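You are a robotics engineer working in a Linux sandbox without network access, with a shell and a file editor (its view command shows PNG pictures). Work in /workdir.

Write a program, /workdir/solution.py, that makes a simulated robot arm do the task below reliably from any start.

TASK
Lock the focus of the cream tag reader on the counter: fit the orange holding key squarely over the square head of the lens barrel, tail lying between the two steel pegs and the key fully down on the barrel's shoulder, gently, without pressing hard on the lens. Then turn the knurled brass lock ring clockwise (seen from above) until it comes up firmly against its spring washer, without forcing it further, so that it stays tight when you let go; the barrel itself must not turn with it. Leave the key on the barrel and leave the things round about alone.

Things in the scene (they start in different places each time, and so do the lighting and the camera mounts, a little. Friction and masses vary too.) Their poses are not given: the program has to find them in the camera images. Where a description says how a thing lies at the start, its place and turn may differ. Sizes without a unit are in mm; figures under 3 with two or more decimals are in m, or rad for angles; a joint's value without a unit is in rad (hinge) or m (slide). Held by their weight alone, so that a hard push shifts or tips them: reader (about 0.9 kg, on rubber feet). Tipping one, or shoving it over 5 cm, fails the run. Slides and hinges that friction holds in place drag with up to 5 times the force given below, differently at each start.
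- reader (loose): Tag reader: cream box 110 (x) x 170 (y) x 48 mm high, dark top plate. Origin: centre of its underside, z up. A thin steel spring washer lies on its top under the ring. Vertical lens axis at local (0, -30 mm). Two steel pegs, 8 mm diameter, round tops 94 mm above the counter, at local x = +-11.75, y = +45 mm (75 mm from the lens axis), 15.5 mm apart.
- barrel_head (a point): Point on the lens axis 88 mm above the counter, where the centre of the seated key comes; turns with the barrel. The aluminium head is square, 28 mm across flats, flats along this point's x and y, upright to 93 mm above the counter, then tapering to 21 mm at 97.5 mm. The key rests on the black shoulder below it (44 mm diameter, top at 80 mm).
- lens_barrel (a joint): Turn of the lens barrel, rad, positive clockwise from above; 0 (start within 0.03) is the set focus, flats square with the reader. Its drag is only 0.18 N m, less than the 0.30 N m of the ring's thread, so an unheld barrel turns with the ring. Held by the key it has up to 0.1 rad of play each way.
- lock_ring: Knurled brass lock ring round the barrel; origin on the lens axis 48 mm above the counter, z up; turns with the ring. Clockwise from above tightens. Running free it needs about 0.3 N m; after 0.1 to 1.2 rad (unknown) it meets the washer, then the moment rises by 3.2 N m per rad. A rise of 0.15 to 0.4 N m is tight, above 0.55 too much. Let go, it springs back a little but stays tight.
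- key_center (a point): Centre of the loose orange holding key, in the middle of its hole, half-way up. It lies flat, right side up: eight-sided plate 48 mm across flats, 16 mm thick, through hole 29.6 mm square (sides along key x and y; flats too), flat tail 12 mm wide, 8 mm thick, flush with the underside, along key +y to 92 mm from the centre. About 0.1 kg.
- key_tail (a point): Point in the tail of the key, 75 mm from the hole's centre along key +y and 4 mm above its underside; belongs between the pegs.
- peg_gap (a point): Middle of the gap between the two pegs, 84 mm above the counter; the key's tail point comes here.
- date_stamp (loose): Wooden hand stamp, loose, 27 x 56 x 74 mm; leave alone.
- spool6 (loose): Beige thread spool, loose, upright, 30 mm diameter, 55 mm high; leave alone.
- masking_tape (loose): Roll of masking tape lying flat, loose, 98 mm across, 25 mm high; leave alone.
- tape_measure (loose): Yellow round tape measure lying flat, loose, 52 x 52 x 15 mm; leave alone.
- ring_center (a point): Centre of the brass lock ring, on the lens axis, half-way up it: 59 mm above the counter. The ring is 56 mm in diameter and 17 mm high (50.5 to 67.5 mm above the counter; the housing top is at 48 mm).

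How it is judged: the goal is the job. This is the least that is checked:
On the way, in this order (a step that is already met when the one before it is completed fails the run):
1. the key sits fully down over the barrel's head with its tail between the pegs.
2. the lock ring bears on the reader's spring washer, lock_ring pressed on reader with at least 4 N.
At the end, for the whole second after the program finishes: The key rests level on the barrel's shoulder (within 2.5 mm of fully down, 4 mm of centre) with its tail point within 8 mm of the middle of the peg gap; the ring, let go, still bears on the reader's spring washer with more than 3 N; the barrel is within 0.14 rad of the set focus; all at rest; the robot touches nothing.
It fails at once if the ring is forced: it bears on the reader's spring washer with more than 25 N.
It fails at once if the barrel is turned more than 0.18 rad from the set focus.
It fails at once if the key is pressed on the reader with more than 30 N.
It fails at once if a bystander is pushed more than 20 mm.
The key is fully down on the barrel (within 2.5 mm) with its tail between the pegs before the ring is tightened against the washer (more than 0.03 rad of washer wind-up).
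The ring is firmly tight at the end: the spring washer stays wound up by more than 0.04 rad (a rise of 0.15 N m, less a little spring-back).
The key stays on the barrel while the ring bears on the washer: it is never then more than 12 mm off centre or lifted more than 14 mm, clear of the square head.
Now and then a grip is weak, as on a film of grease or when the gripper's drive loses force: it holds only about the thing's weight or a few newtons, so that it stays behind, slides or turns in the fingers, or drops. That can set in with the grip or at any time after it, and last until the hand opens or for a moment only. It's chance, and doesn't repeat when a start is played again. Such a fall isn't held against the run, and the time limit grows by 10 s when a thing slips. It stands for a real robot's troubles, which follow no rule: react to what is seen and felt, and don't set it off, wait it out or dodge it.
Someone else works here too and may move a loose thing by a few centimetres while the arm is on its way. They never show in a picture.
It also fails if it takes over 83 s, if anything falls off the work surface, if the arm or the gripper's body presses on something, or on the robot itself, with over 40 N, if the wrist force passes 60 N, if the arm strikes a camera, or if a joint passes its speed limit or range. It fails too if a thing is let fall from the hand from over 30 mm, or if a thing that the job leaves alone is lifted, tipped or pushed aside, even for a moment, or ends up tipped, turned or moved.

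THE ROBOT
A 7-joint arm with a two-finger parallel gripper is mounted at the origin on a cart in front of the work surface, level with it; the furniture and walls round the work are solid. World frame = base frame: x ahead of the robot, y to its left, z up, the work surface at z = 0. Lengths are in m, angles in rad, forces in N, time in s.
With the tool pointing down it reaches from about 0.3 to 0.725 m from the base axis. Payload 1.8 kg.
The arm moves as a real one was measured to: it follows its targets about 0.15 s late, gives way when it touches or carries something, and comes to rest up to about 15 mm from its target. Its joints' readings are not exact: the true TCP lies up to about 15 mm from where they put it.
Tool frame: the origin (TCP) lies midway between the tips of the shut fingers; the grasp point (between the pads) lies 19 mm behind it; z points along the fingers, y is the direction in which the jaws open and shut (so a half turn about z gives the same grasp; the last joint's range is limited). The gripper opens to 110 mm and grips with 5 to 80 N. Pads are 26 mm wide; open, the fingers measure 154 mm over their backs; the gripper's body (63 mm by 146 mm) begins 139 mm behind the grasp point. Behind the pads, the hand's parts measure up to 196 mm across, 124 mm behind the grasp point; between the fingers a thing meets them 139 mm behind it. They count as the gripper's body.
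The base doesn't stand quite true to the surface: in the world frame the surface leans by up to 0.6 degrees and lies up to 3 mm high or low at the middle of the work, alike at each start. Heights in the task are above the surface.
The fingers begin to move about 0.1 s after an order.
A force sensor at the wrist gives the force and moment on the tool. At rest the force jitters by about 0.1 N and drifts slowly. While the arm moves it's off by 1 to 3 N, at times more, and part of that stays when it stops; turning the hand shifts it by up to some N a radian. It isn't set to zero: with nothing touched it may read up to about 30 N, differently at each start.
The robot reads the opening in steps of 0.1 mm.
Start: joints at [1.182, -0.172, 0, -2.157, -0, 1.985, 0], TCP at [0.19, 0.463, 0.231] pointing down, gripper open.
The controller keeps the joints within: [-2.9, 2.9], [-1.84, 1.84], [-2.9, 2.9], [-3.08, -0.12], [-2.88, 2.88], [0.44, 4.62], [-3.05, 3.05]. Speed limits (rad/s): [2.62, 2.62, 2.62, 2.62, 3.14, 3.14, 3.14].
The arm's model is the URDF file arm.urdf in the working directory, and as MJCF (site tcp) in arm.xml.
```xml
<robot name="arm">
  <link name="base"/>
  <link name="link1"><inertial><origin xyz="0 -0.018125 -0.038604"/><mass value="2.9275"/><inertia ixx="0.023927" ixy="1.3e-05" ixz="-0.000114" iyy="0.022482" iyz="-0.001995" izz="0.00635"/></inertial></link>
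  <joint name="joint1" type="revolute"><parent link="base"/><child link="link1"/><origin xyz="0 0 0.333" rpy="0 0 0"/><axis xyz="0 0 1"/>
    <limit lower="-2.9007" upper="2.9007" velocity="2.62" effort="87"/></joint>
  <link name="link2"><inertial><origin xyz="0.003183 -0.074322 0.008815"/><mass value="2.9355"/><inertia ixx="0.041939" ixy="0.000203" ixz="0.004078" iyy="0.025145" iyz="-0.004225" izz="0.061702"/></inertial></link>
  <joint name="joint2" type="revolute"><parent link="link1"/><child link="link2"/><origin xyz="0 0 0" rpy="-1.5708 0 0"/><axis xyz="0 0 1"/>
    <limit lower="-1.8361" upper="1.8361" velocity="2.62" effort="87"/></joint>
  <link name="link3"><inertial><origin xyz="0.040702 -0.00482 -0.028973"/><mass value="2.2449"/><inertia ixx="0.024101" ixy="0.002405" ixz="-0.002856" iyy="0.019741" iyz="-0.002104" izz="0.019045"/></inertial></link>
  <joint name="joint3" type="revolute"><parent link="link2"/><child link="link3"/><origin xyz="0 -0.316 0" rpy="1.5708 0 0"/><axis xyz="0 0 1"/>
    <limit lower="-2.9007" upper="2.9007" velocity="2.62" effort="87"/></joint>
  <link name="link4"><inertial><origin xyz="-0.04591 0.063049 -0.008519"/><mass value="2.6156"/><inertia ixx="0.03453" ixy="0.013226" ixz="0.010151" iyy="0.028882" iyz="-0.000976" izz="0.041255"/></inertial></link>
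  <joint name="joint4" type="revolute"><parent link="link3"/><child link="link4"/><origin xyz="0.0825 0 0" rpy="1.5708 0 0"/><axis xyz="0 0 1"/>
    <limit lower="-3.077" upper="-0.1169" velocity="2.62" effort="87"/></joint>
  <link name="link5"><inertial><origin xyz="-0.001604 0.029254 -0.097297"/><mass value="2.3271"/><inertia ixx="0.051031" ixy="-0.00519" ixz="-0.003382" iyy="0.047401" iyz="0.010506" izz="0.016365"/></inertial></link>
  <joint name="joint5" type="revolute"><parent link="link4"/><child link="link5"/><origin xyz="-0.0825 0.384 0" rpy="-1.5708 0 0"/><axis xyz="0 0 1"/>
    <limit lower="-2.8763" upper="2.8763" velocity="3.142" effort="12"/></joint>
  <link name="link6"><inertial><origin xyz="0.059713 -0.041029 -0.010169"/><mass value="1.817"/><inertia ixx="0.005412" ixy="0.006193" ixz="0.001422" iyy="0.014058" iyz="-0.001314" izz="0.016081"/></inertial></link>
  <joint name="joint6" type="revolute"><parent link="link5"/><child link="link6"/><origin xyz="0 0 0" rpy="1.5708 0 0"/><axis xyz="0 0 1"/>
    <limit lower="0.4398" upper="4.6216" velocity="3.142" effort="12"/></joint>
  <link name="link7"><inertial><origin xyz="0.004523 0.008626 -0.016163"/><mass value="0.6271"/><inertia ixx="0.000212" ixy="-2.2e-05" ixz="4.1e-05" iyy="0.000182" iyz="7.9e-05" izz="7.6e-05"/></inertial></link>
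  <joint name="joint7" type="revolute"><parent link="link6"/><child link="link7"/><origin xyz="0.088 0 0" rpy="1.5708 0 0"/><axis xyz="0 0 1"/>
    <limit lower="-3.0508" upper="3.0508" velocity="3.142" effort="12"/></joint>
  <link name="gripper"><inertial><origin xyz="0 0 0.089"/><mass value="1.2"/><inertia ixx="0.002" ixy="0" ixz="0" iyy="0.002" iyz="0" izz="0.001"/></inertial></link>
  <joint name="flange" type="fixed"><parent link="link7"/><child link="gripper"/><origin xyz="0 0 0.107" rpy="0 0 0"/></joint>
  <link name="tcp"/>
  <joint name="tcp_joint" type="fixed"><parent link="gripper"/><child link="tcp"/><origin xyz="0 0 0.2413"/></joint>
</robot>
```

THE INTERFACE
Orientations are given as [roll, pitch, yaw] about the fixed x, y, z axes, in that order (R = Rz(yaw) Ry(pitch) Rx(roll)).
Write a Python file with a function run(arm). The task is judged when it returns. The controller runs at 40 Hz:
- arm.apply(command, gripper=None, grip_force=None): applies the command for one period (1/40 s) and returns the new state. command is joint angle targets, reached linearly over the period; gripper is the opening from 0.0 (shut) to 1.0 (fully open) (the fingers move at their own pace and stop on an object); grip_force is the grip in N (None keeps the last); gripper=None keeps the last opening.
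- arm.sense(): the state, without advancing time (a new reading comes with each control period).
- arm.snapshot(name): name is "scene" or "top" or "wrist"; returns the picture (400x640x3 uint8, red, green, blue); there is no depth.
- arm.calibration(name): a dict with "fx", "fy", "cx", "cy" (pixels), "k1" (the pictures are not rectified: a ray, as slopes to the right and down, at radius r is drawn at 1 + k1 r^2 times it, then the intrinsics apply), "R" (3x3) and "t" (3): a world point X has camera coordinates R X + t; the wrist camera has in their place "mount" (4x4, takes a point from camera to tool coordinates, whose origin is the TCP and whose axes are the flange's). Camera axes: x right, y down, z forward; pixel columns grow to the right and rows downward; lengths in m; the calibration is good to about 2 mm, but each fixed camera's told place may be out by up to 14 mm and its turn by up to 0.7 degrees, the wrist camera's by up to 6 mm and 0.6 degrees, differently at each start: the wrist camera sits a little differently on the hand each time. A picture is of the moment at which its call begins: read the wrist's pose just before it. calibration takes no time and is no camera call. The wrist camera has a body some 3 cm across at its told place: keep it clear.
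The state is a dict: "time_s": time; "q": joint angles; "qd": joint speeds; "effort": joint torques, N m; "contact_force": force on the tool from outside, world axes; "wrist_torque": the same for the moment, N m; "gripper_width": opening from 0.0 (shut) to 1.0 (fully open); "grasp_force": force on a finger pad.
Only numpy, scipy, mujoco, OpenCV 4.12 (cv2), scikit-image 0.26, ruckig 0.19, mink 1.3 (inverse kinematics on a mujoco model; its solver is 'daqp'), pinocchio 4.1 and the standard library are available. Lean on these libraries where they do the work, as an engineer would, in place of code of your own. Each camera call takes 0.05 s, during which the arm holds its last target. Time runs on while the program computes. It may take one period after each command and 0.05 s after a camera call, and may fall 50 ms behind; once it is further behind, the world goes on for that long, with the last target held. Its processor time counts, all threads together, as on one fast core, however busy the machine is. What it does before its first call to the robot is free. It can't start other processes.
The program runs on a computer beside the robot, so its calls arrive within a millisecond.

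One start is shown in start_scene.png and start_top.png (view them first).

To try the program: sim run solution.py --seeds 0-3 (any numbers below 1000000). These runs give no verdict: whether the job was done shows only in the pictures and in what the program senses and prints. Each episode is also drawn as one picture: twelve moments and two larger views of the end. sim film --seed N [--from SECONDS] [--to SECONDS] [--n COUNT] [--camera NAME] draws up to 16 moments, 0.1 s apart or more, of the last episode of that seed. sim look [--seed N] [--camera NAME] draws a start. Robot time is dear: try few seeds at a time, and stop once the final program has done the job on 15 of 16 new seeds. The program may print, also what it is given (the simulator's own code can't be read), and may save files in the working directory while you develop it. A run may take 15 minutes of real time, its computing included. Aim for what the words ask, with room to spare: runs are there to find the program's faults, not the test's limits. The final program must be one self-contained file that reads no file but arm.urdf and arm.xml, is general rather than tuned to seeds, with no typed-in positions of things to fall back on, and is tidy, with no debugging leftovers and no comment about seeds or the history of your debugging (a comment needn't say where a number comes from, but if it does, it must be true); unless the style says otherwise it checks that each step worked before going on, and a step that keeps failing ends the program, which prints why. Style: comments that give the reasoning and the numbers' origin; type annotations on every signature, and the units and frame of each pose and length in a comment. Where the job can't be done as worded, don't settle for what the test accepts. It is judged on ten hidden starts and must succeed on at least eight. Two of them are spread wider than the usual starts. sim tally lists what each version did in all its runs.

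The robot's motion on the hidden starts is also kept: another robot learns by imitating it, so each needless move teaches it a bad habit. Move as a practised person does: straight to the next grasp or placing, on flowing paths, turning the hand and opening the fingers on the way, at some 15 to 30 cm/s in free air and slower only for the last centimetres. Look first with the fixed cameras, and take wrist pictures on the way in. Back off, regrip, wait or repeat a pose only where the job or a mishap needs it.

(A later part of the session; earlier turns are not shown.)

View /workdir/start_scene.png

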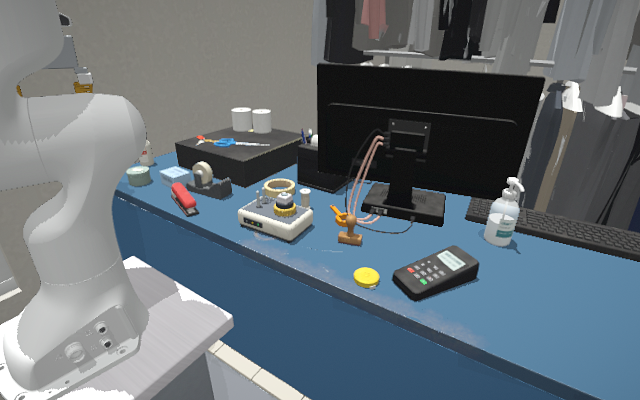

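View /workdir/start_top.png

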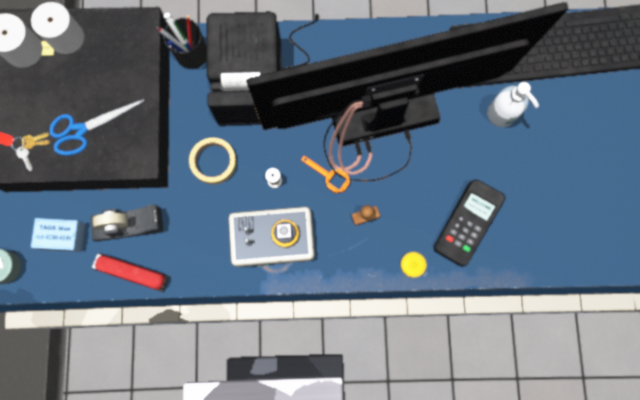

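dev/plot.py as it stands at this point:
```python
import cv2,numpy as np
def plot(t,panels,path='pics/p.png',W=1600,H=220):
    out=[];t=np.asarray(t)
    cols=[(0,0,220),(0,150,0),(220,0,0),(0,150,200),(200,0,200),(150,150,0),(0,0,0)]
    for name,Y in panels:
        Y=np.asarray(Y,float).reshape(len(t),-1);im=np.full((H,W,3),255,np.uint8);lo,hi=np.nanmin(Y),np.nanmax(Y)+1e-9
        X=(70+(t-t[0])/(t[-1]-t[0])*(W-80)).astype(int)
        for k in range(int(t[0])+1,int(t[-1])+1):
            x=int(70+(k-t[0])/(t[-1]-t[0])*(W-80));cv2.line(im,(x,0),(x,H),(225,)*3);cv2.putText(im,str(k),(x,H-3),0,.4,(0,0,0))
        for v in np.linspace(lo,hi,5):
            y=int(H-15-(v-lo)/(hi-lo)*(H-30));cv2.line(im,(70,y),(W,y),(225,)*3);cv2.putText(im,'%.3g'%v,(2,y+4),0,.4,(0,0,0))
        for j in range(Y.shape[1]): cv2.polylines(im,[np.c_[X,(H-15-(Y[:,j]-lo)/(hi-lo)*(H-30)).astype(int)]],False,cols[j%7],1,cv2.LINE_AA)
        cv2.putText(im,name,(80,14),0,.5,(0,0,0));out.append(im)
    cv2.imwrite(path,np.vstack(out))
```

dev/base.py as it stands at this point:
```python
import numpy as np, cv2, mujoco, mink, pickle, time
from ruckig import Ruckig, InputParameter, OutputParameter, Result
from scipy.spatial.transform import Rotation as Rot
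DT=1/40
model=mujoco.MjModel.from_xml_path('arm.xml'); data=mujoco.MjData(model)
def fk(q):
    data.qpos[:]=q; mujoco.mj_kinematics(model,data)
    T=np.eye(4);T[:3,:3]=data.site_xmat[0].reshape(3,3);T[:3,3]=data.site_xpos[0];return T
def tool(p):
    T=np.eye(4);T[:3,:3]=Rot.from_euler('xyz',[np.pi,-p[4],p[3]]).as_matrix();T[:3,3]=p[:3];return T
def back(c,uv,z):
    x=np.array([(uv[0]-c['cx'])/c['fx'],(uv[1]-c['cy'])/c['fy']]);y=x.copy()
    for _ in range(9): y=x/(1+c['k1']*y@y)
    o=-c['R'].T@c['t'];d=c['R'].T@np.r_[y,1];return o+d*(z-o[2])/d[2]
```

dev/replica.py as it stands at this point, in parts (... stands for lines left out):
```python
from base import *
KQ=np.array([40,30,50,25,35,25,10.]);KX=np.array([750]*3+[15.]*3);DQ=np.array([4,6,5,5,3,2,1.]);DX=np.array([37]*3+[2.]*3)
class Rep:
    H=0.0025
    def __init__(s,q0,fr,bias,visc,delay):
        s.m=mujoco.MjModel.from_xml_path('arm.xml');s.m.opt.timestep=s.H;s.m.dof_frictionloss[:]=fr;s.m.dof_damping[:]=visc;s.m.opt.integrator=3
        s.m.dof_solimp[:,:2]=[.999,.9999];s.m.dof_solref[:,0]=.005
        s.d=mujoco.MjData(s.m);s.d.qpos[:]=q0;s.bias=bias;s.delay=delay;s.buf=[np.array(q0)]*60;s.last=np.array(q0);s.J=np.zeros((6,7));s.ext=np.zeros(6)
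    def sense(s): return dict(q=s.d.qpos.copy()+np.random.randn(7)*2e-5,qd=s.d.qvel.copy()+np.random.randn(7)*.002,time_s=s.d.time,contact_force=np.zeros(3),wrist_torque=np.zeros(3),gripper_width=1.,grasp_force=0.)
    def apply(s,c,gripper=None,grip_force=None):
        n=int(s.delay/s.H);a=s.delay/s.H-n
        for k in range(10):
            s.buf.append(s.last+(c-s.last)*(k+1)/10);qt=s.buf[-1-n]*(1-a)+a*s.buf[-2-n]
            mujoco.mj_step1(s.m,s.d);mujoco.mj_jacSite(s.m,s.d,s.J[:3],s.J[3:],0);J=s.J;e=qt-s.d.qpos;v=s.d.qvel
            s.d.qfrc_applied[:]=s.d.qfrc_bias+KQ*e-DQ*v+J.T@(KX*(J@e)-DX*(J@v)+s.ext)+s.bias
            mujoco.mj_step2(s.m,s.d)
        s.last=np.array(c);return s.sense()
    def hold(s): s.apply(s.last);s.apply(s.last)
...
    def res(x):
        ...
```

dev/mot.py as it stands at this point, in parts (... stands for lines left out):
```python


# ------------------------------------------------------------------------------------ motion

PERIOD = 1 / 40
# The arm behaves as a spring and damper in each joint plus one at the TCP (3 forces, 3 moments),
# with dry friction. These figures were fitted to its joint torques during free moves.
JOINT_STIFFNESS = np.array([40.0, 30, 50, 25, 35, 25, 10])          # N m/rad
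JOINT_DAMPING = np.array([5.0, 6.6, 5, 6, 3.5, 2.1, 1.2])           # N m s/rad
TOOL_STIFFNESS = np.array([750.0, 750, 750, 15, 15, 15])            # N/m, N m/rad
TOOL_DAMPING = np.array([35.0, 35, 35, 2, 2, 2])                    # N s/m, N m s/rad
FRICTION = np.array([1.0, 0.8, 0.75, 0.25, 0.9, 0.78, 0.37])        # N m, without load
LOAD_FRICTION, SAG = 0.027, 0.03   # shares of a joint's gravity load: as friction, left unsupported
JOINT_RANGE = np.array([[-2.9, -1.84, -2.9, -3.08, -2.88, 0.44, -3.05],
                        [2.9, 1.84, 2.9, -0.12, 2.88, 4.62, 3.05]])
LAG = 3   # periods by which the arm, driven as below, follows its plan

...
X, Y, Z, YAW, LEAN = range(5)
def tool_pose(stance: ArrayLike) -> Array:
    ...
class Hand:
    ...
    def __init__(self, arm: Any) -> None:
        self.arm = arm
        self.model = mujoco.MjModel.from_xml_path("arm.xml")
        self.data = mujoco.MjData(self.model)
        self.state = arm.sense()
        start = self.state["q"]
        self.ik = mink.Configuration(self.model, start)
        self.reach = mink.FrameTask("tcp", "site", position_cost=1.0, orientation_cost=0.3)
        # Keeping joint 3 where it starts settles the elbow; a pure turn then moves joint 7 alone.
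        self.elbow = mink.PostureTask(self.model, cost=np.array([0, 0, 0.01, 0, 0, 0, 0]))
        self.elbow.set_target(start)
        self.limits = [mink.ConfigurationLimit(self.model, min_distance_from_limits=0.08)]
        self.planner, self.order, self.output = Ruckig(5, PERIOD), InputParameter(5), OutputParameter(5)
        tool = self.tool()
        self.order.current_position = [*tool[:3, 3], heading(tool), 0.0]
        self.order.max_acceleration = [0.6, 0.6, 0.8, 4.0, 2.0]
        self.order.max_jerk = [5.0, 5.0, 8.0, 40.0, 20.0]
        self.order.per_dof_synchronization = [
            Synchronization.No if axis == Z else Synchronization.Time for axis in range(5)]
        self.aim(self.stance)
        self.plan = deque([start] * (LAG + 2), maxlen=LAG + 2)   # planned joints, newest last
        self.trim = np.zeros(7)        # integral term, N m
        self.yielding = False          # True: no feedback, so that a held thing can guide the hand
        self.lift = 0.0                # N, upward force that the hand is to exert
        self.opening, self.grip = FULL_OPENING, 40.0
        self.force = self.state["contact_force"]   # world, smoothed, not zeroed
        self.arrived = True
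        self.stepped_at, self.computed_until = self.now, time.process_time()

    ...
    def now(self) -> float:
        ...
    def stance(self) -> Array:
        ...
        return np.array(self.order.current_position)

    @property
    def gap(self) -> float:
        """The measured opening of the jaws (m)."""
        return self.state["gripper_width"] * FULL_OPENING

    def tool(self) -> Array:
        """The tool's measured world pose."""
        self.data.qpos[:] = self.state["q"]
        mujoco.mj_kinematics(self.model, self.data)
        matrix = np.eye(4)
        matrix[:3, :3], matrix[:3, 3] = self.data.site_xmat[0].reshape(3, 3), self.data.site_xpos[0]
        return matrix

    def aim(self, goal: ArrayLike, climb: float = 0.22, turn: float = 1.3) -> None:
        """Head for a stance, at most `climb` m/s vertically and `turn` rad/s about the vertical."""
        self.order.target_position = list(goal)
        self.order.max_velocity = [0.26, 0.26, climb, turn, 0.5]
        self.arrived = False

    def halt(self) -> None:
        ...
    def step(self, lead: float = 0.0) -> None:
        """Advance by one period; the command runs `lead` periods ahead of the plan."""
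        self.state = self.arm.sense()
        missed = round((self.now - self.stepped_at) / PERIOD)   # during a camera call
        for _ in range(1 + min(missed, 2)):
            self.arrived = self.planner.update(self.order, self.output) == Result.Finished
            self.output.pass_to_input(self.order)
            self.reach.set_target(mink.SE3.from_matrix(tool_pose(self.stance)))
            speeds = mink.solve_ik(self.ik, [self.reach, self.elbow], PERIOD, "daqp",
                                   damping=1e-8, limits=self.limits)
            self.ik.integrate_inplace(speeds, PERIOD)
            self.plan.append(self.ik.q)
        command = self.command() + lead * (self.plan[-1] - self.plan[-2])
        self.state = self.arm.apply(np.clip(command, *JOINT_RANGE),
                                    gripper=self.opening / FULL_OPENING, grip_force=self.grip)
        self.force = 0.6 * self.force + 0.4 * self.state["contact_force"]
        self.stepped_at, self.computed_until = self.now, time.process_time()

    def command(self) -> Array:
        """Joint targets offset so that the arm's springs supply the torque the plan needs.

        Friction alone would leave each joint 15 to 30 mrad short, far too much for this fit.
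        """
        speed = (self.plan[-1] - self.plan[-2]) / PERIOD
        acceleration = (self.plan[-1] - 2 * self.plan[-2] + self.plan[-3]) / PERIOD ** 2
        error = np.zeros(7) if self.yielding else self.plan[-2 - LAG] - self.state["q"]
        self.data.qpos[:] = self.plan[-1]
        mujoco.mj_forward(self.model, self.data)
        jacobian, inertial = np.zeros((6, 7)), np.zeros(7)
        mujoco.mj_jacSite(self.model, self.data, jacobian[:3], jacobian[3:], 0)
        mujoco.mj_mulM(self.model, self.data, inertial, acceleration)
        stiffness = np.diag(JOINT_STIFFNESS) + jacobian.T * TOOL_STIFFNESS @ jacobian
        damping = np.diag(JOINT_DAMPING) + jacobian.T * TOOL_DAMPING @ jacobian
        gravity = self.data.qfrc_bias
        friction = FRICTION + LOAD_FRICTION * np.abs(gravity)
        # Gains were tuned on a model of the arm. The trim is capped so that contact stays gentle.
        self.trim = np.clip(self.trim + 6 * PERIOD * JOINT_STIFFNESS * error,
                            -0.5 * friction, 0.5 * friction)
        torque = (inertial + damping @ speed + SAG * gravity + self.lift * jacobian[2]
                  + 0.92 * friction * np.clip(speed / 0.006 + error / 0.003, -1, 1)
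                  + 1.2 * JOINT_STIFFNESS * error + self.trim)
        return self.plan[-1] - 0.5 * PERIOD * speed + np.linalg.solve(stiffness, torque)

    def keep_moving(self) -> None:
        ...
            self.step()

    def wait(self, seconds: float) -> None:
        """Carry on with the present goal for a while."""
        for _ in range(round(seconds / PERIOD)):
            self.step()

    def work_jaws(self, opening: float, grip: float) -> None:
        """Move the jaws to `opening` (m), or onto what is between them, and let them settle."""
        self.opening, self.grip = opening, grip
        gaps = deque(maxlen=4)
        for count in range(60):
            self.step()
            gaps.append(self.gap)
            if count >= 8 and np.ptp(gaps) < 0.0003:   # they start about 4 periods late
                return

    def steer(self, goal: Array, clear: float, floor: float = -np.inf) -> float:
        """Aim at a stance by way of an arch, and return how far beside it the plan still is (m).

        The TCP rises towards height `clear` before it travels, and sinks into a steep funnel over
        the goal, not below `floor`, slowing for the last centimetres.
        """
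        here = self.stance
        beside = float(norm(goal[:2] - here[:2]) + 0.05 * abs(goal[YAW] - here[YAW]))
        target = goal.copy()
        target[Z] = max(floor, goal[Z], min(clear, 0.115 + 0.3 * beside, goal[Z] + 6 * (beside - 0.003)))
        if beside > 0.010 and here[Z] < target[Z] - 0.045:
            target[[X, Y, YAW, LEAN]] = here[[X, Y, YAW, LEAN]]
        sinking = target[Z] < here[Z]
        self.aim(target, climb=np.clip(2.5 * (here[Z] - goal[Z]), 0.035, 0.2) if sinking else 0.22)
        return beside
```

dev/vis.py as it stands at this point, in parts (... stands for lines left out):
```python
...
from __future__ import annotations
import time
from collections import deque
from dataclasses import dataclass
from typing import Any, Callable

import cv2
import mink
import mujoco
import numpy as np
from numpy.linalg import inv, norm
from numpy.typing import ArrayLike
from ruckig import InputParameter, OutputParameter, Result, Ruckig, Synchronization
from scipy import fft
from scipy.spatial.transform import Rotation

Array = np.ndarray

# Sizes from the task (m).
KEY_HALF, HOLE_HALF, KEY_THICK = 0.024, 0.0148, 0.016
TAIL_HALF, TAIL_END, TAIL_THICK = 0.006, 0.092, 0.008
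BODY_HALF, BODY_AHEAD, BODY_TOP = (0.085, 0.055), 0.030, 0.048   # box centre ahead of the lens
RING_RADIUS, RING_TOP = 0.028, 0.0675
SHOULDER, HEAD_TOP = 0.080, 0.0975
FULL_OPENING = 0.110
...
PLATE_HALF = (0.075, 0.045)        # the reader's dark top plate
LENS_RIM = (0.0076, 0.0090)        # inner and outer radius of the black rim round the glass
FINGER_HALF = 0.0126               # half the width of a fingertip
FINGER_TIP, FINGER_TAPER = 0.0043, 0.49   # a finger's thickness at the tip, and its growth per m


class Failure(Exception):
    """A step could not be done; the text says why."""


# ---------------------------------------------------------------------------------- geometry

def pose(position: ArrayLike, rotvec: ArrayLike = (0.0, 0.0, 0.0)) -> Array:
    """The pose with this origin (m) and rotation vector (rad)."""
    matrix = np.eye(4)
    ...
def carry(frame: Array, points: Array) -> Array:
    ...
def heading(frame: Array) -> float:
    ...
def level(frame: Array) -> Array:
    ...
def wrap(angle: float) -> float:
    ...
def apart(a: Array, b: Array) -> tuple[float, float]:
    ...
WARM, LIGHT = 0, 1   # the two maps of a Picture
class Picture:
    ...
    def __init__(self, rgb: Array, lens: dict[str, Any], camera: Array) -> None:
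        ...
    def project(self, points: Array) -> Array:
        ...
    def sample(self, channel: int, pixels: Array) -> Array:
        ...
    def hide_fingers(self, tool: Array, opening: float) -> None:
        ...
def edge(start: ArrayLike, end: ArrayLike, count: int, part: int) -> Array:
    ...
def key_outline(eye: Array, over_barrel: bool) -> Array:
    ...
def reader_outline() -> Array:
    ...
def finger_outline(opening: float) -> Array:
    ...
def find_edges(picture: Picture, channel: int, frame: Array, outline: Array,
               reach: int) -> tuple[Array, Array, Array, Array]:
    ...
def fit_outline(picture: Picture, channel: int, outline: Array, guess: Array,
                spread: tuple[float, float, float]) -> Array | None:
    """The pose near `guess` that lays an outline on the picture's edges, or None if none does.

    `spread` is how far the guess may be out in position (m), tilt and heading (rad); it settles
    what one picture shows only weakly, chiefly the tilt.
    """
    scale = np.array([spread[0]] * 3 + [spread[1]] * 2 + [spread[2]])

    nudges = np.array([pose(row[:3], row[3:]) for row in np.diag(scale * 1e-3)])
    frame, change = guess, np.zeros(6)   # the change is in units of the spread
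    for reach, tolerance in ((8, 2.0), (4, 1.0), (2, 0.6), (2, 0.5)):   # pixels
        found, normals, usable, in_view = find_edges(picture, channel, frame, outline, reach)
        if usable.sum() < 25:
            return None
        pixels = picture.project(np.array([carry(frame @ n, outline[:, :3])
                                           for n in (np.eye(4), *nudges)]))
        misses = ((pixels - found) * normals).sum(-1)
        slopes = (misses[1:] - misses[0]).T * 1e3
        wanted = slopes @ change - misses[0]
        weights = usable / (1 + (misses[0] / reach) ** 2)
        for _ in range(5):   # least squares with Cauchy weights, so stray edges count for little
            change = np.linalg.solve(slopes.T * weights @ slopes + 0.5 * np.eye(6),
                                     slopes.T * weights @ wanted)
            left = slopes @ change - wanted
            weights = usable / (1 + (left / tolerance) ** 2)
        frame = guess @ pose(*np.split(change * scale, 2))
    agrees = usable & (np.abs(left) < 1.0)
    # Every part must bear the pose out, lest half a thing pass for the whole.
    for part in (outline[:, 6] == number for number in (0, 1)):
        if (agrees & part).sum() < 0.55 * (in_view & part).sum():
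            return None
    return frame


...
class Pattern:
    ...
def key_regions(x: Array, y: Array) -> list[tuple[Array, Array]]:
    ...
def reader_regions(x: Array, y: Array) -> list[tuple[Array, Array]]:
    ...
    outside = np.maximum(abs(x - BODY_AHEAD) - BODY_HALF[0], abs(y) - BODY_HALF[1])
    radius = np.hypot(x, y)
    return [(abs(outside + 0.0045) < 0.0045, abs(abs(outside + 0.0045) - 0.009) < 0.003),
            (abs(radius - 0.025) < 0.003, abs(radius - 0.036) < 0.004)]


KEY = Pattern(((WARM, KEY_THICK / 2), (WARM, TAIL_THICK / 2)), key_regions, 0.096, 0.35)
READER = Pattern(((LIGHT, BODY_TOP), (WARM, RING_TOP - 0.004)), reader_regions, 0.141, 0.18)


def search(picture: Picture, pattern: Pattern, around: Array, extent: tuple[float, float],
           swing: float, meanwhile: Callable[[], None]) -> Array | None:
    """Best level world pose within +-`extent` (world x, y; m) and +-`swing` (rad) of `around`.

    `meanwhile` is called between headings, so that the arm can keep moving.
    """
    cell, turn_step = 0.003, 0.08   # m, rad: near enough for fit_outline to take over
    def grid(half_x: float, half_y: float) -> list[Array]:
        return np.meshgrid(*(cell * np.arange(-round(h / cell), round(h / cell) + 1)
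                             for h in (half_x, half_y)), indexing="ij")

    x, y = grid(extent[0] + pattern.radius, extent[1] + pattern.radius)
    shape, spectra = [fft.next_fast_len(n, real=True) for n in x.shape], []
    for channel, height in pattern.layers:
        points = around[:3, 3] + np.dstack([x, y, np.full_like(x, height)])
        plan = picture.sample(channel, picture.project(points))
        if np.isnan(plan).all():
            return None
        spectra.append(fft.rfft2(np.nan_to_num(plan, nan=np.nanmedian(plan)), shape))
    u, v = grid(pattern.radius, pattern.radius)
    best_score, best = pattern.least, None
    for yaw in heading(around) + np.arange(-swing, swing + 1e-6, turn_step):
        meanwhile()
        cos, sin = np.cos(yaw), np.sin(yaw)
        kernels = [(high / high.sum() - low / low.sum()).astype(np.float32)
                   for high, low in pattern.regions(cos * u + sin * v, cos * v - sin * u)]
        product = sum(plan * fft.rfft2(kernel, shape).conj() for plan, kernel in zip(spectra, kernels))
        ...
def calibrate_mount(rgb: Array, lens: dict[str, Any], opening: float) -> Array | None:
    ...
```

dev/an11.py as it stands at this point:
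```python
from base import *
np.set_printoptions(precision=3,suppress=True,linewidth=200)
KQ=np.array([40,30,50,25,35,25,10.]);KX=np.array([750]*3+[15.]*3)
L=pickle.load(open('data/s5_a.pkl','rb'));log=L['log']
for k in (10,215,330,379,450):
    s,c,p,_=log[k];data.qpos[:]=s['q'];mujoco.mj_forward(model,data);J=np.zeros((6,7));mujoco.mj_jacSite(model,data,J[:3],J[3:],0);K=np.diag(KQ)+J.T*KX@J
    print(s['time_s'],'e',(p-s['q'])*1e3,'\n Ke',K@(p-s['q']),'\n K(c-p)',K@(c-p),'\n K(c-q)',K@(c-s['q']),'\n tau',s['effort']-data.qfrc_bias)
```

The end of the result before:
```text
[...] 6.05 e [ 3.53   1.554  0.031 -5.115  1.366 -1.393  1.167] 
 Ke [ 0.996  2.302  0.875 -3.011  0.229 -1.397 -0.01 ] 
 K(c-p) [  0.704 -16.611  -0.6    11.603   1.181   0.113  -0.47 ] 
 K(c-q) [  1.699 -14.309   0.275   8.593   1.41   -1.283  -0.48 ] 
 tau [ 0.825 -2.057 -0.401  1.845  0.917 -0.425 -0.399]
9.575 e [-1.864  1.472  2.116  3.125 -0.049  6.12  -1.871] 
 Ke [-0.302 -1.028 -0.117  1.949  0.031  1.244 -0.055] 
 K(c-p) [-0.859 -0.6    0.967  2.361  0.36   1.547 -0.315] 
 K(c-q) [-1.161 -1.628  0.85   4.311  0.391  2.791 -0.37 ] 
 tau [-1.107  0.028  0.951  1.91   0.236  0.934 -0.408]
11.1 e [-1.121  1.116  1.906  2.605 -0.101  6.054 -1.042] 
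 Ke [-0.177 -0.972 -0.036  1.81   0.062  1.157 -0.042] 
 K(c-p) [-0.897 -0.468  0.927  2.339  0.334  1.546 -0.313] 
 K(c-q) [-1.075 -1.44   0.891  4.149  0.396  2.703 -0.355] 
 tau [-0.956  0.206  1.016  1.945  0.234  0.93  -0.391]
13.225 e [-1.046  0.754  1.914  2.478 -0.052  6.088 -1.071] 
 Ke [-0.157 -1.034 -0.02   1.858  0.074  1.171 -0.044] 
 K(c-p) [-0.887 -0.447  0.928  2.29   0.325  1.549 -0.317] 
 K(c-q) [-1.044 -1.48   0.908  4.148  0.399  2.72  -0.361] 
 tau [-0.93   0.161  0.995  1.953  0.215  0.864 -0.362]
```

```bash
cd /workdir; python - <<'E'
s=open('dev/replica.py').read()
s=s.replace("mujoco.mj_jacSite(s.m,s.d,s.J[:3],s.J[3:],0)","mujoco.mj_jacBody(s.m,s.d,s.J[:3],s.J[3:],8)").replace("DQ=np.array([4,6,5,5,3,2,1.])","DQ=np.array([5.6,6.6,5,6,3.5,2.1,1.2])").replace("[37]*3","[34]*3")
open('dev/replica.py','w').write(s)
s=open('dev/mot.py').read()
s=s.replace("plus one at the TCP","plus one at the flange").replace("TOOL_STIFFNESS","HAND_STIFFNESS").replace("TOOL_DAMPING","HAND_DAMPING").replace("[5.0, 6.6,","[5.6, 6.6,").replace("[35.0, 35, 35,","[34.0, 34, 34,")
s=s.replace("        mujoco.mj_jacSite(self.model, self.data, jacobian[:3], jacobian[3:], 0)\n","""        at_tcp, flange = np.zeros((3, 7)), self.model.body("gripper").id
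        mujoco.mj_jacBody(self.model, self.data, jacobian[:3], jacobian[3:], flange)
        mujoco.mj_jacSite(self.model, self.data, at_tcp, None, 0)
""").replace("self.lift * jacobian[2]","self.lift * at_tcp[2]")
open('dev/mot.py','w').write(s)
E
cat > dev/rt.py <<'E'
import sys;from replica import *;from plot import plot
src=open('dev/vis.py').read()+open('dev/mot.py').read()
import types;m=types.ModuleType('m');sys.modules['m']=m;exec(src,m.__dict__)
q0=np.array([1.182,-.172,0,-2.157,0,1.985,0]);out=[]
for k in range(4):
    rng=np.random.default_rng(k);f=np.array([1,1.65,.75,.85,.9,.85,.37])*rng.uniform(.8,1.2,7)
    r=Rep(q0,f,np.array([0,.9,0,-.7,0,-.1,0])*rng.uniform(.3,1.5),np.full(7,.2),.064);h=m.Hand(r);E=[];S=[]
    for goal,clear,n in (([.53,-.15,.006,-.3,.17],.23,170),([.47,0,.11,1.4,.17],.128,100),([.47,0,.085,1.4,.17],.128,50)):
        for i in range(n):
            h.steer(np.array(goal),clear)
            if i%8==0 and i>60*(clear>.2): h.step(1.);r.hold()
            h.step();E.append(1e3*(h.tool()[:3,3]-fk(h.plan[-1-m.LAG])[:3,3]));S.append(np.r_[h.now,h.tool()[:3,3]])
    out.append(('err',E))
S=np.array(S);plot(S[:,0],[('pos',S[:,1:]),('speed',np.linalg.norm(np.gradient(S[:,1:],S[:,0],axis=0),axis=1))]+out,H=180)
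E
python dev/rt.py
```

View /workdir/pics/p.png

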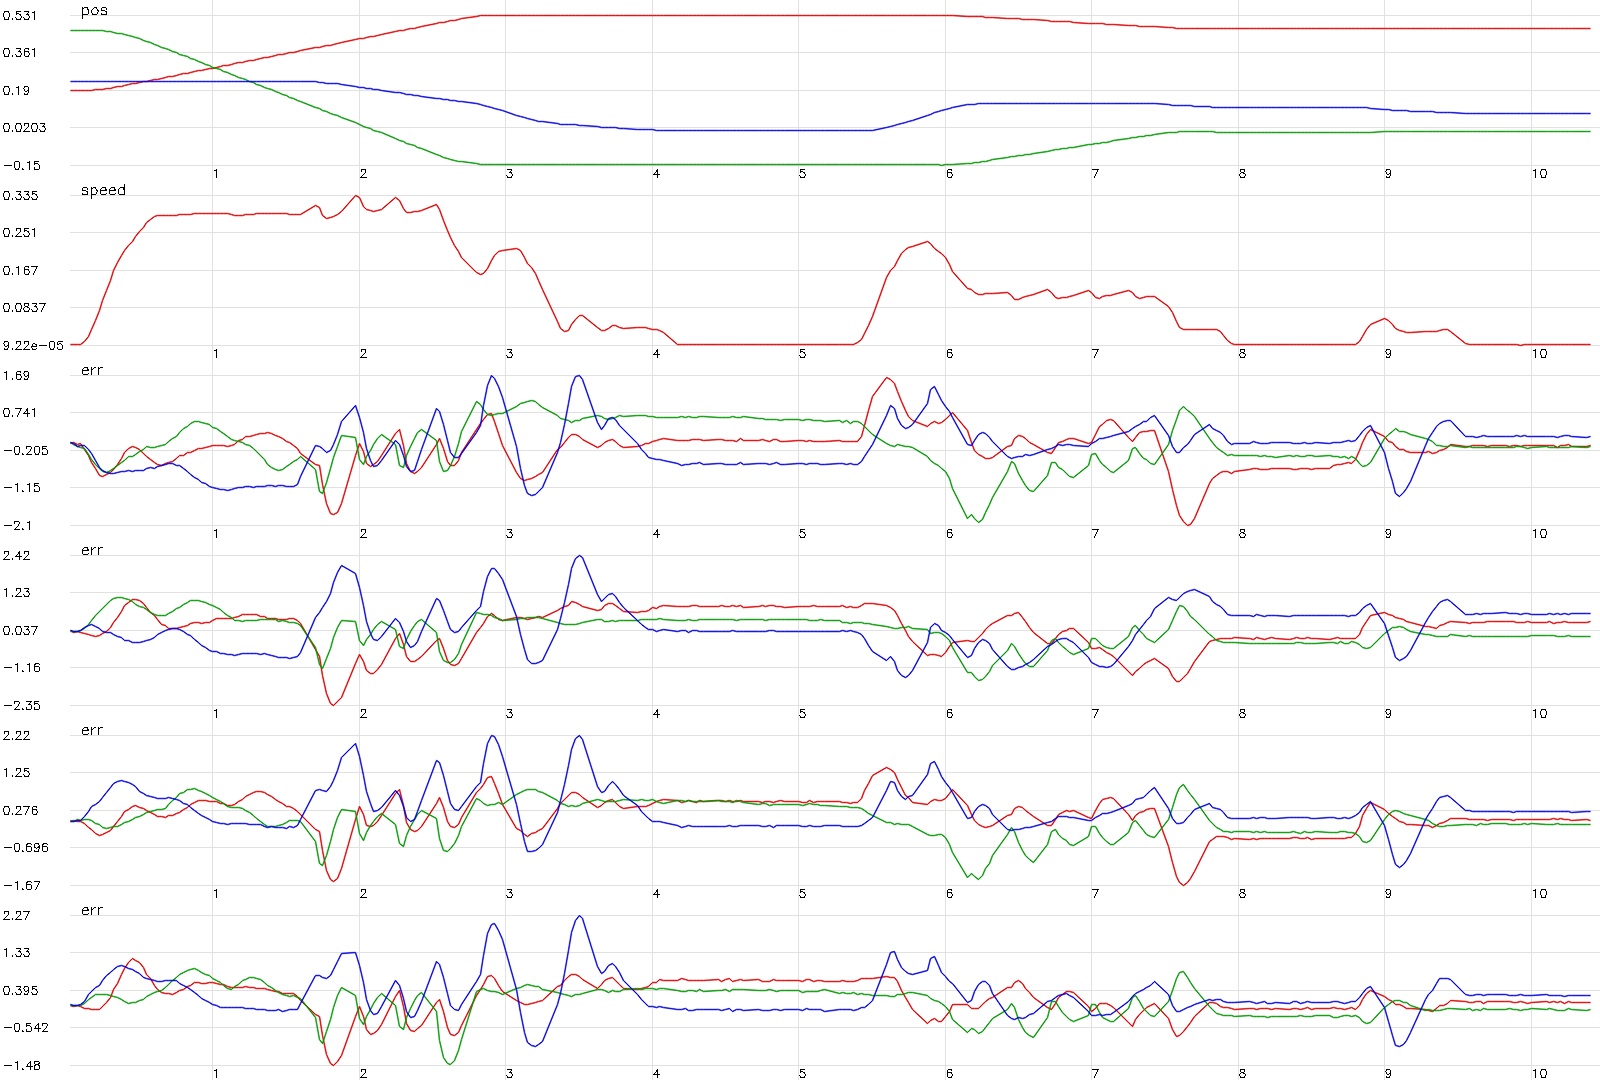

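```bash
cd /workdir; python - <<'E'
s=open('dev/vis.py').read()
s=s.replace('''READER = Pattern(((LIGHT, BODY_TOP), (WARM, RING_TOP - 0.004)), reader_regions, 0.141, 0.18)
''','''READER = Pattern(((LIGHT, BODY_TOP), (WARM, RING_TOP - 0.004)), reader_regions, 0.141, 0.18)
# For wrist pictures, where the held key would pass for the ring and the heading is roughly known.
READER_BORDER = Pattern(READER.layers[:1], reader_regions, READER.radius, 0.08)
''')
s=s.replace('''        kernels = [(high / high.sum() - low / low.sum()).astype(np.float32)
                   for high, low in pattern.regions(cos * u + sin * v, cos * v - sin * u)]
''','''        regions = pattern.regions(cos * u + sin * v, cos * v - sin * u)[:len(spectra)]
        kernels = [(high / high.sum() - low / low.sum()).astype(np.float32) for high, low in regions]
''')
s=s.replace("if (agrees & part).sum() < 0.55 * (in_view & part).sum():","if (agrees & part).sum() < 0.55 * (in_view & part).sum() - 3:")
s=s.replace("from ruckig import InputParameter, OutputParameter, Result, Ruckig, Synchronization","from ruckig import (ControlInterface, InputParameter, OutputParameter, Result, Ruckig,\n                    Synchronization)")
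s=s.replace('''    """A step could not be done; the text says why."""
''','''    """The job cannot go on; the text says why."""


class Mishap(Exception):
    """A step went wrong in a way that another try may mend; the text says how."""
''')
open('dev/vis.py','w').write(s)
s=open('dev/mot.py').read()
s=s.replace("turn: float = 1.3","turn: float = 1.8")
s=s.replace('''        self.order.max_velocity = [0.26, 0.26, climb, turn, 0.5]
''','''        self.order.target_velocity = [0.0] * 5
        self.order.max_velocity = [0.25, 0.25, climb, turn, 0.5]
        self.order.per_dof_control_interface = [ControlInterface.Position] * 5
''')
a=s.index("        sinking = target[Z]");
s=s[:a]+'''        drop = here[Z] - target[Z]
        self.aim(target, climb=0.05 if 0 <= drop <= 0.012 else 0.22)
        if drop > 0.012:   # sink at a speed that fades with the height left
            self.order.target_velocity = [0, 0, -min(0.2, 3.2 * drop), 0, 0]
            self.order.per_dof_control_interface = [
                ControlInterface.Velocity if axis == Z else ControlInterface.Position
                for axis in range(5)]
        return beside
'''
s=s.replace("self.trim + 6 * PERIOD","self.trim + 9 * PERIOD").replace("error / 0.003","error / 0.002").replace("-0.5 * friction, 0.5 * friction","-0.6 * friction, 0.6 * friction")
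s=s.replace('''        self.force = self.state["contact_force"]   # world, smoothed, not zeroed
''','''        self.force = self.usual_force = self.state["contact_force"][2]   # N, fast and slow means
''').replace('''        self.force = 0.6 * self.force + 0.4 * self.state["contact_force"]
''','''        self.force += 0.5 * (self.state["contact_force"][2] - self.force)
        self.usual_force += 0.02 * (self.force - self.usual_force)
''').replace('''    def tool(self) -> Array:''','''    @property
    def bump(self) -> float:
        """Recent upward force on the tool (N), free of the sensor's offset and slow drift."""
        return self.force - self.usual_force

    def tool(self) -> Array:''')
s=s.replace('''    def work_jaws(''','''    def finish(self) -> None:
        """Carry on until the plan has reached its goal."""
        while not self.arrived:
            self.step()

    def press(self, force: float) -> None:
        """Bring the hand's downward force smoothly to `force` (N)."""
        for lift in np.linspace(self.lift, -force, 9)[1:]:
            self.lift = lift
            self.step()

    def work_jaws(''')
open('dev/mot.py','w').write(s)
E
cat > dev/task.py <<'E'


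# -------------------------------------------------------------------------------------- task

WORK_CENTRE, WORK_EXTENT = (0.52, 0.0, 0.0), (0.22, 0.45)   # world, m: the counter within reach
TRIES = 4
KEY_LEAN = 0.17    # rad: keeps the wrist camera 4 cm further from the monitor behind the key
KEY_BITE = 0.0065  # m, TCP above the key's underside: the leaning fingertips just clear the counter
KEY_WEIGHT = 1.0   # N
KEY_OPENING, RING_OPENING = 0.060, 0.068   # m: 6 mm clear a side; wider would near the neighbours
GRIP = 45.0        # N: the pads then give 1.4 mm each, and on the ring still clear the key's corners
RING_BITE = 0.056  # m, TCP above the counter: 11 mm of pad on the ring, 8 mm over the housing
# A pad on the ring meets the key's tail 0.89 rad either side of square-on. This swing stays 4 mm
# short of that, and one stroke covers the longest free run (1.2 rad) plus the wind-up.
RING_SWING = 0.74
FREE_MOMENT = 0.30   # N m, the thread's drag according to the task
RISE = 0.25          # N m: with the arm's run-on this ends near the middle of "tight" (0.15 to 0.4)
# Under its own weight the reader spins on its feet at some 0.38 N m, before the ring is tight.
# Leaning on the ring, which does not load the lens, triples the load on the feet.
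HOLD_DOWN = 20.0     # N


class RingFeel:
    """Reads the washer's wind-up from the moment felt over one stroke of the ring.

    The moment steps up as barrel and thread break loose, runs level, then climbs at 3.2 N m/rad.
    Turning the hand shifts the sensor's zero by up to 0.6 N m/rad, so the rise is counted from
    the level stretch just before the climb, not from zero.
    """

    def __init__(self, free: float | None) -> None:
        """`free` is the free-running moment (N m) if an earlier stroke has shown it."""
        self.angles, self.moments = [0.0], [0.0]
        self.known = free is not None
        self.level = FREE_MOMENT if free is None else free
        self.met_at: float | None = None   # the angle at which the climb was recognised

    def add(self, angle: float, moment: float) -> None:
        """Note the moment (N m) after turning by `angle` (rad) in this stroke."""
        self.angles.append(max(angle, self.angles[-1] + 1e-6))
        self.moments.append(moment)
        if self.met_at is not None or angle < 0.07:
            return
        # A step is over within 0.02 rad; only the washer keeps up a climb through three such spans.
        marks = np.interp(angle - np.array([0.06, 0.04, 0.02, 0]), self.angles, self.moments)
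        if angle > 0.13 and np.all(np.diff(marks) > 0.025):
            self.met_at = angle
        elif abs(marks[-1] - marks[0]) < 0.05:
            # Early on the barrel may still be taking up its play, which needs less than the thread.
            self.level = max(marks[0], self.level) if angle < 0.2 else marks[0]

    @property
    def rise(self) -> float:
        """The moment above free running (N m)."""
        return self.moments[-1] - self.level

    @property
    def tight(self) -> bool:
        """Whether the washer is wound up far enough."""
        return self.rise >= RISE and (self.known or self.met_at is not None)

    @property
    def stalled(self) -> bool:
        """Whether the hand turns without the ring: too little moment, or a climb that gave out."""
        angle = self.angles[-1]
        return ((angle > 0.06 and self.rise < -0.7 * FREE_MOMENT)
                or (self.met_at is not None and angle > self.met_at + 0.10))


class Job:
    """The whole task, with what is known of the key and the reader."""

    def __init__(self, arm: Any) -> None:
        self.arm, self.hand = arm, Hand(arm)
        self.lens = arm.calibration("wrist")
        self.mount = self.lens["mount"]           # camera pose, tool frame
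        self.key = self.reader = np.eye(4)        # world poses, set by survey()
        self.held = np.eye(4)                     # the gripped key's pose, tool frame
        self.picked_at = self.hand.stance         # where the key was last taken from
        self.looked_at = -np.inf

    # ---- looking

    def look(self) -> tuple[Picture, Array]:
        """A wrist picture taken on the move, and the tool's world pose at that moment."""
        hand = self.hand
        hand.step(lead=1.0)   # centres the camera call's two-period hold on the path
        tool, gap, self.looked_at = hand.tool(), hand.gap, hand.now
        picture = Picture(self.arm.snapshot("wrist"), self.lens, tool @ self.mount)
        picture.hide_fingers(tool, gap)
        hand.step()
        return picture, tool

    def look_due(self, interval: float = 0.25) -> bool:
        """Whether the last wrist picture is `interval` seconds old."""
        return self.hand.now >= self.looked_at + interval

    def look_from_above(self) -> Picture:
        """A picture from the fixed top camera."""
        told, view = self.arm.calibration("top"), np.eye(4)
        view[:3, :3], view[:3, 3] = told["R"], told["t"]
        return Picture(self.arm.snapshot("top"), told, inv(view))

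    def fit_key(self, picture: Picture, guess: Array, spread: tuple[float, float, float],
                over_barrel: bool = False) -> Array | None:
        """The key's world pose near `guess`, or None."""
        outline = key_outline(carry(inv(guess), picture.camera[:3, 3]), over_barrel)
        return fit_outline(picture, WARM, outline, guess, spread)

    def see_key(self, picture: Picture) -> bool:
        """Update the lying key's pose, searching round about in case it has been moved."""
        spread = (0.01, 0.012, 0.1)
        found = self.fit_key(picture, self.key, spread)
        if found is None:
            guess = search(picture, KEY, self.key, (0.08, 0.08), 0.7, self.hand.keep_moving)
            found = None if guess is None else self.fit_key(picture, guess, spread)
        DBG('key', self.hand, found)
        if found is not None:
            self.key = found
        return found is not None

    def see_reader(self, picture: Picture) -> bool:
        """Update the reader's pose, searching round about in case it has been moved."""
        spread = (0.01, 0.02, 0.1)
        found = fit_outline(picture, LIGHT, reader_outline(), self.reader, spread)
        if found is None:
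            guess = search(picture, READER_BORDER, self.reader, (0.07, 0.07), 0.4,
                           self.hand.keep_moving)
            if guess is not None:
                found = fit_outline(picture, LIGHT, reader_outline(), guess, spread)
        DBG('reader', self.hand, found)
        if found is not None:
            self.reader = found
        return found is not None

    def key_is_seated(self, picture: Picture) -> bool:
        """Whether the key lies down on the shoulder with its tail between the pegs."""
        seat = self.reader @ pose((0, 0, SHOULDER))
        key = self.fit_key(picture, seat, (0.005, 0.02, 0.05), over_barrel=True)
        DBG('seated', self.hand, None if key is None else inv(seat) @ key)
        if key is None:
            return False
        # Caught on the head or a peg it would be 10 mm or more higher; the picture is good to 2.
        hub, tail = carry(inv(seat) @ key, np.array([(0, 0, 0), (0.075, 0, 0)]))
        return norm(hub[:2]) < 0.003 and abs(tail[1]) < 0.004 and max(hub[2], tail[2]) < 0.005

    def survey(self) -> None:
        """Find key and reader from above and set off; check the wrist camera on the fingers."""
        hand = self.hand
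        above = self.look_from_above()
        mount = calibrate_mount(self.arm.snapshot("wrist"), self.lens, hand.gap)
        if mount is None:
            raise Failure("the wrist camera does not show the fingers where they should be")
        self.mount = mount
        DBG('mount', hand, self.mount @ inv(self.lens['mount']))
        key = search(above, KEY, pose(WORK_CENTRE), WORK_EXTENT, np.pi, hand.keep_moving)
        if key is None:
            raise Failure("the key is not to be seen on the counter")
        self.key = key
        hand.aim((*key[:2, 3], hand.stance[Z], heading(key), KEY_LEAN))
        hand.opening = KEY_OPENING
        reader = search(above, READER, pose(WORK_CENTRE), WORK_EXTENT, np.pi, hand.keep_moving)
        if reader is None:
            raise Failure("the reader is not to be seen on the counter")
        self.reader = reader
        DBG('topkey', hand, self.key); DBG('topreader', hand, self.reader)

    # ---- the key

    def grasp_stance(self) -> Array:
        """Jaws across the key's side flats, camera over the tail, whatever the key's pitch."""
        lean = np.clip(KEY_LEAN + np.arcsin(self.key[2, 0]), -0.3, 0.5)
        return np.array([*self.key[:2, 3], self.key[2, 3] + KEY_BITE, heading(self.key), lean])

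    def seat_stance(self) -> Array:
        """The stance that puts the held key level and fully down over the barrel's head."""
        lean = np.arctan2(-self.held[2, 0], self.held[0, 0])
        yaw = heading(self.reader) - heading(tool_pose((0, 0, 0, 0, lean)) @ self.held)
        middle = np.array([0, 0, KEY_THICK / 2])
        offset = carry(tool_pose((0, 0, 0, yaw, lean)) @ self.held, middle)
        return np.array([*(carry(self.reader, middle + (0, 0, SHOULDER)) - offset), yaw, lean])

    def pick_key(self) -> None:
        """Close in on the key under the wrist camera's guidance and grip it."""
        hand = self.hand
        floor, reader_seen, deadline = HEAD_TOP + 0.035, False, hand.now + 9
        while True:
            goal = self.grasp_stance()
            beside = hand.steer(goal, clear=0.23, floor=floor)
            above = hand.tool()[2, 3] - goal[Z]
            if beside < 0.20 and self.look_due():
                picture, tool = self.look()
                if beside < 0.14 and self.see_key(picture):
                    floor = tool[2, 3] - 0.10   # never sink far on an old picture
                if not reader_seen and beside > 0.05:   # in passing, while the hand is empty
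                    reader_seen = self.see_reader(picture)
            hand.step()
            if beside < 0.002 and above < 0.0012:
                break
            if above < 0.06 and hand.bump > 7:
                hand.halt()
                if above < 0.005:   # the counter, a little sooner than thought
                    break
                raise Mishap("the fingers met something on the way down to the key")
            if hand.now > deadline:
                raise Mishap("the wrist camera did not find the key")
        hand.work_jaws(0.0, GRIP)
        self.picked_at = hand.stance
        if abs(hand.gap - 2 * KEY_HALF) > 0.008:
            raise Mishap("the jaws did not close on the key's flats")
        picture, tool = self.look()
        key = self.fit_key(picture, self.key, (0.002, 0.012, 0.1), over_barrel=True)
        if key is None:
            raise Mishap("the key is not where it should be in the jaws")
        self.held, hand.lift = inv(tool) @ key, KEY_WEIGHT
        DBG('held0 %.1f' % (hand.gap*1e3), hand, self.held)

    def carry_key(self) -> None:
        """Bring the key in line just above the barrel's head, watching that it stays in the jaws."""
        hand = self.hand
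        gripped, doubts, deadline = self.held, 0, hand.now + 8
        while True:
            goal = self.seat_stance()
            # The key travels 25 mm over the head and waits, if it must, 7 mm over it.
            hover = goal[Z] + HEAD_TOP - SHOULDER + 0.007
            beside = hand.steer(goal, clear=hover + 0.018, floor=hover)
            if self.look_due(0.2):
                picture, tool = self.look()
                key = self.fit_key(picture, tool @ self.held, (0.002, 0.02, 0.05), over_barrel=True)
                DBG('held', hand, None if key is None else inv(tool) @ key)
                shift, turn = (np.inf, np.inf) if key is None else apart(tool @ gripped, key)
                doubts = doubts + 1 if shift > 0.005 or turn > 0.08 else 0
                if doubts == 1:
                    self.looked_at = -np.inf   # look again at once
                elif doubts > 1:
                    raise Mishap("the key slipped in the jaws")
                else:
                    self.held = inv(tool) @ key
                    if beside < 0.10 and self.see_reader(picture):
                        offset = inv(self.reader) @ key
                        DBG('rel', hand, offset)
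                        # The head's taper takes up 4 mm, the pegs' round tops about 0.05 rad.
                        if (norm(offset[:2, 3]) < 0.002 and abs(heading(offset)) < 0.02
                                and offset[2, 3] < HEAD_TOP + 0.02):
                            return
            hand.step()
            if hand.gap < 0.036:
                raise Mishap("the key dropped out of the jaws")
            if hand.now > deadline:
                raise Mishap("the key could not be lined up with the barrel")

    def lower_key(self) -> bool:
        """Lower the key until it touches; False if it caught before reaching the shoulder."""
        hand, seat = self.hand, self.seat_stance()
        hand.aim(seat - (0, 0, 0.004, 0, 0), climb=0.03)   # 4 mm more covers the height's error
        while not hand.arrived:
            hand.step()
            above = hand.tool()[2, 3] - seat[Z]
            if hand.bump > (3.5 if above < 0.003 else 9.0):
                hand.halt()
                DBG('touch %.1f %.1fN' % (above*1e3, hand.bump), hand, None)
                return above < 0.004
        return True

    def put_key_back(self) -> None:
        """Lay a key that has slipped in the jaws back where it came from."""
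        hand, spot = self.hand, self.picked_at + (0, 0, 0.002, 0, 0)
        if norm(hand.stance[:2] - spot[:2]) > 0.015 or hand.stance[Z] > spot[Z] + 0.07:
            # It may hang by its hub, tail down: carry it high, and land the tail while drawing
            # back, so that it unfolds right side up.
            ahead = 0.03 * np.array([np.cos(spot[YAW]), np.sin(spot[YAW])])
            over = np.array([*(spot[:2] + ahead), spot[Z] + TAIL_END + 0.004, spot[YAW], 0.3])
            while hand.steer(over, clear=HEAD_TOP + TAIL_END + 0.02) > 0.003 or not hand.arrived:
                hand.step()
            hand.grip = 10.0   # lets it swivel
            hand.aim(spot + (0, 0, 0.07, 0, 0), climb=0.04)
            hand.finish()
        hand.grip = 10.0
        hand.aim(spot, climb=0.07)
        while not hand.arrived and hand.bump < 12:
            hand.step()
        hand.halt()

    def find_lost_key(self) -> bool:
        """Look for the key after a mishap; True if it has ended up seated."""
        hand = self.hand
        lost_at = hand.stance
        for height in (lost_at[Z], 0.20):
            hand.aim((*lost_at[:2], height, *lost_at[YAW:]))
            hand.finish()
            picture, _ = self.look()
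            if self.see_reader(picture) and self.key_is_seated(picture):
                return True
            for rest in (0.0, BODY_TOP, SHOULDER + 0.01):   # on counter, housing or barrel
                around = pose((*lost_at[:2], self.reader[2, 3] + rest))
                guess = search(picture, KEY, around, (0.14, 0.14), np.pi, hand.keep_moving)
                tilt = 0.012 if rest == 0 else 0.1
                key = None if guess is None else self.fit_key(picture, guess, (0.01, tilt, 0.1))
                DBG('lost %.2f' % rest, hand, key)
                if key is not None and abs(key[2, 3] - around[2, 3]) < 0.02:
                    self.key = key
                    return False
        raise Failure("the key is lost, or lies so that it cannot be picked up")

    def install_key(self) -> None:
        """Get the key seated on the barrel, and leave the jaws open round it."""
        hand = self.hand
        for _ in range(TRIES):
            try:
                self.pick_key()
                for _ in range(TRIES):
                    self.carry_key()
                    if self.lower_key():
                        break
                else:
                    raise Mishap("the key keeps catching on the barrel's head")
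                hand.lift = 0.0
                hand.work_jaws(RING_OPENING, GRIP)
                picture, _ = self.look()
                if self.see_reader(picture) and self.key_is_seated(picture):
                    return
                raise Mishap("the key is not seated")
            except Mishap as mishap:
                print(f"{hand.now:.1f} s: {mishap}")
                if hand.opening == 0 and hand.gap > 0.036:
                    self.put_key_back()
                hand.lift = 0.0
                hand.work_jaws(KEY_OPENING, GRIP)
                if self.find_lost_key():
                    return
        raise Failure(f"the key was not seated in {TRIES} tries")

    # ---- the ring

    def ring_moment(self, samples: int = 1) -> float:
        """The moment about the vertical (N m, not zeroed), averaged over the next periods."""
        readings = []
        for _ in range(samples):
            self.hand.step()
            readings.append(self.hand.state["wrist_torque"][2])
        return float(np.mean(readings))

    def reach_ring(self) -> None:
        """Slide the open jaws down past the key to the ring, turning back to start a stroke."""
        hand = self.hand
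        hand.opening, deadline = RING_OPENING, hand.now + 6
        while True:
            goal = np.array([*carry(self.reader, np.array([0, 0, RING_BITE])),
                             heading(self.reader) + RING_SWING, 0.0])
            if norm(goal[:2] - hand.stance[:2]) > 0.005:
                hand.steer(goal, clear=HEAD_TOP + 0.03)
            else:
                hand.aim(goal, climb=0.05)
            if self.look_due() and not hand.arrived and abs(goal[YAW] - hand.stance[YAW]) > 0.05:
                self.see_reader(self.look()[0])
            hand.step()
            if hand.arrived and norm(goal - hand.stance) < 0.001:
                return
            if hand.bump > 12 or hand.now > deadline:
                hand.halt()
                raise Failure("the jaws could not be brought round the ring")

    def turn_ring(self, feel: RingFeel, zero: float) -> None:
        """Turn the gripped ring until it is tight, the grip slips or the stroke is used up."""
        hand = self.hand
        start, goal = hand.tool(), hand.stance
        goal[YAW] = heading(self.reader) - RING_SWING
        while True:
            # The arm runs on for 0.1 s after an order, so slow down once the moment climbs.
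            hand.aim(goal, turn=0.15 if feel.rise > 0.07 else 0.4)
            moment = self.ring_moment() - zero
            tool = hand.tool()
            feel.add(wrap(heading(start) - heading(tool)), moment)
            sunk = start[2, 3] - tool[2, 3] > 0.003   # a weak grip slides down under the hand's push
            if feel.tight or feel.stalled or sunk or hand.arrived:
                hand.halt()
                DBG('stop a=%.3f level=%.3f rise=%.3f met=%s %s' % (feel.angles[-1], feel.level, feel.rise, feel.met_at, (feel.tight, feel.stalled, sunk)), hand, None)
                return

    def tighten_ring(self) -> None:
        """Tighten the ring, taking a fresh grip if it slips or needs a second stroke."""
        hand, free = self.hand, None
        for _ in range(TRIES):
            self.reach_ring()
            zero = self.ring_moment(5)
            hand.yielding = True   # the ring, not the picture, now says where its axis is
            hand.work_jaws(0.0, GRIP)
            feel = RingFeel(free)
            if abs(hand.gap - 2 * RING_RADIUS) < 0.008:
                hand.press(HOLD_DOWN)
                self.turn_ring(feel, zero)
                hand.press(0.0)
            hand.work_jaws(RING_OPENING, GRIP)
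            hand.yielding = False
            if feel.tight:
                return
            print(f"{hand.now:.1f} s: the ring is not tight yet, taking a fresh grip")
            if feel.angles[-1] > 0.2:   # with the jaws open here, the sensor's drift can be read off
                free = feel.level + zero - self.ring_moment(5)
        raise Failure(f"the ring did not come tight in {TRIES} strokes")

    def withdraw(self) -> None:
        """Lift the open hand straight up, clear of the barrel."""
        goal = self.hand.stance
        goal[Z] = max(goal[Z], self.reader[2, 3] + HEAD_TOP + 0.04)
        self.hand.aim(goal)
        self.hand.finish()


def run(arm: Any) -> None:
    """Lock the reader's focus."""
    job = Job(arm)
    try:
        job.survey()
        job.install_key()
        job.tighten_ring()
        job.withdraw()
        picture, _ = job.look()
        if not (job.see_reader(picture) and job.key_is_seated(picture)):
            raise Failure("the ring is tight, but the key is no longer seen to be seated")
        print("Done: the key is seated and the ring is tight.")
    except Failure as failure:
        print(f"Stopped: {failure}")
        job.withdraw()
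E
cat > dev/an12.py <<'E'
from base import fk,pickle,time;import vis,sys;from vis import *
np.set_printoptions(precision=1,suppress=True,linewidth=200)
def show(T): return None if T is None else np.r_[T[:3,3]*1e3,Rotation.from_matrix(T[:3,:3]).as_euler('xyz',degrees=True)]
L=pickle.load(open('data/s5_a.pkl','rb'));W=L['wrist'];pics=L['pics'];mount=calibrate_mount(pics[1][2],W,.11)
for n,s,im in pics[2:24]:
    T=fk(s['q']);p=Picture(im,W,T@mount);p.hide_fingers(T,s['gripper_width']*.11)
    g=search(p,READER_BORDER,pose((.478,-.042,0),(0,0,1.42)),(.07,.07),.4,lambda:0)
    print(round(s['time_s'],2),show(g),None if g is None else show(fit_outline(p,LIGHT,reader_outline(),g,(.01,.02,.1))))
E
python dev/an12.py
```

```text
2.98 [487.  -48.    0.    0.    0.   81.4] [487.5 -50.2   2.7  -0.7   0.7  81.4]
3.25 [487.  -51.    0.    0.    0.   81.4] [487.4 -49.3   0.8  -0.2   0.5  81.4]
3.52 [490.  -48.    0.    0.    0.   81.4] [487.8 -48.5   0.6  -0.3   0.4  81.5]
3.8 None None
4.08 None None
4.35 None None
4.62 None None
4.9 None None
5.42 None None
5.53 None None
5.8 None None
6.08 None None
6.35 [487.  -48.    0.    0.    0.   81.4] [487.5 -47.6   0.3  -0.1   0.4  81.6]
6.62 [487.  -51.    0.    0.    0.   81.4] [487.4 -47.8  -0.5  -0.5   0.2  81.5]
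6.9 [487.  -51.    0.    0.    0.   81.4] [486.6 -48.7   0.5  -0.6   0.7  81.5]
7.17 [484.  -54.    0.    0.    0.   81.4] [485.7 -49.9   1.1  -0.5   0.9  81.3]
7.45 [484.  -54.    0.    0.    0.   81.4] [485.3 -50.5   1.3  -0.5   0.8  81.4]
7.72 [484.  -54.    0.    0.    0.   81.4] [484.7 -51.    1.   -0.4   0.9  81.3]
8.0 [484.  -51.    0.    0.    0.   81.4] [484.6 -51.1   1.6  -0.3   1.   81.3]
8.28 [484.  -51.    0.    0.    0.   81.4] [484.5 -51.1   1.6  -0.3   1.1  81.3]
8.55 [484.  -51.    0.    0.    0.   81.4] [484.7 -50.8   1.4  -0.5   0.8  81.4]
8.82 [484.  -51.    0.    0.    0.   81.4] [484.6 -50.8   1.3  -0.4   0.8  81.4]
```

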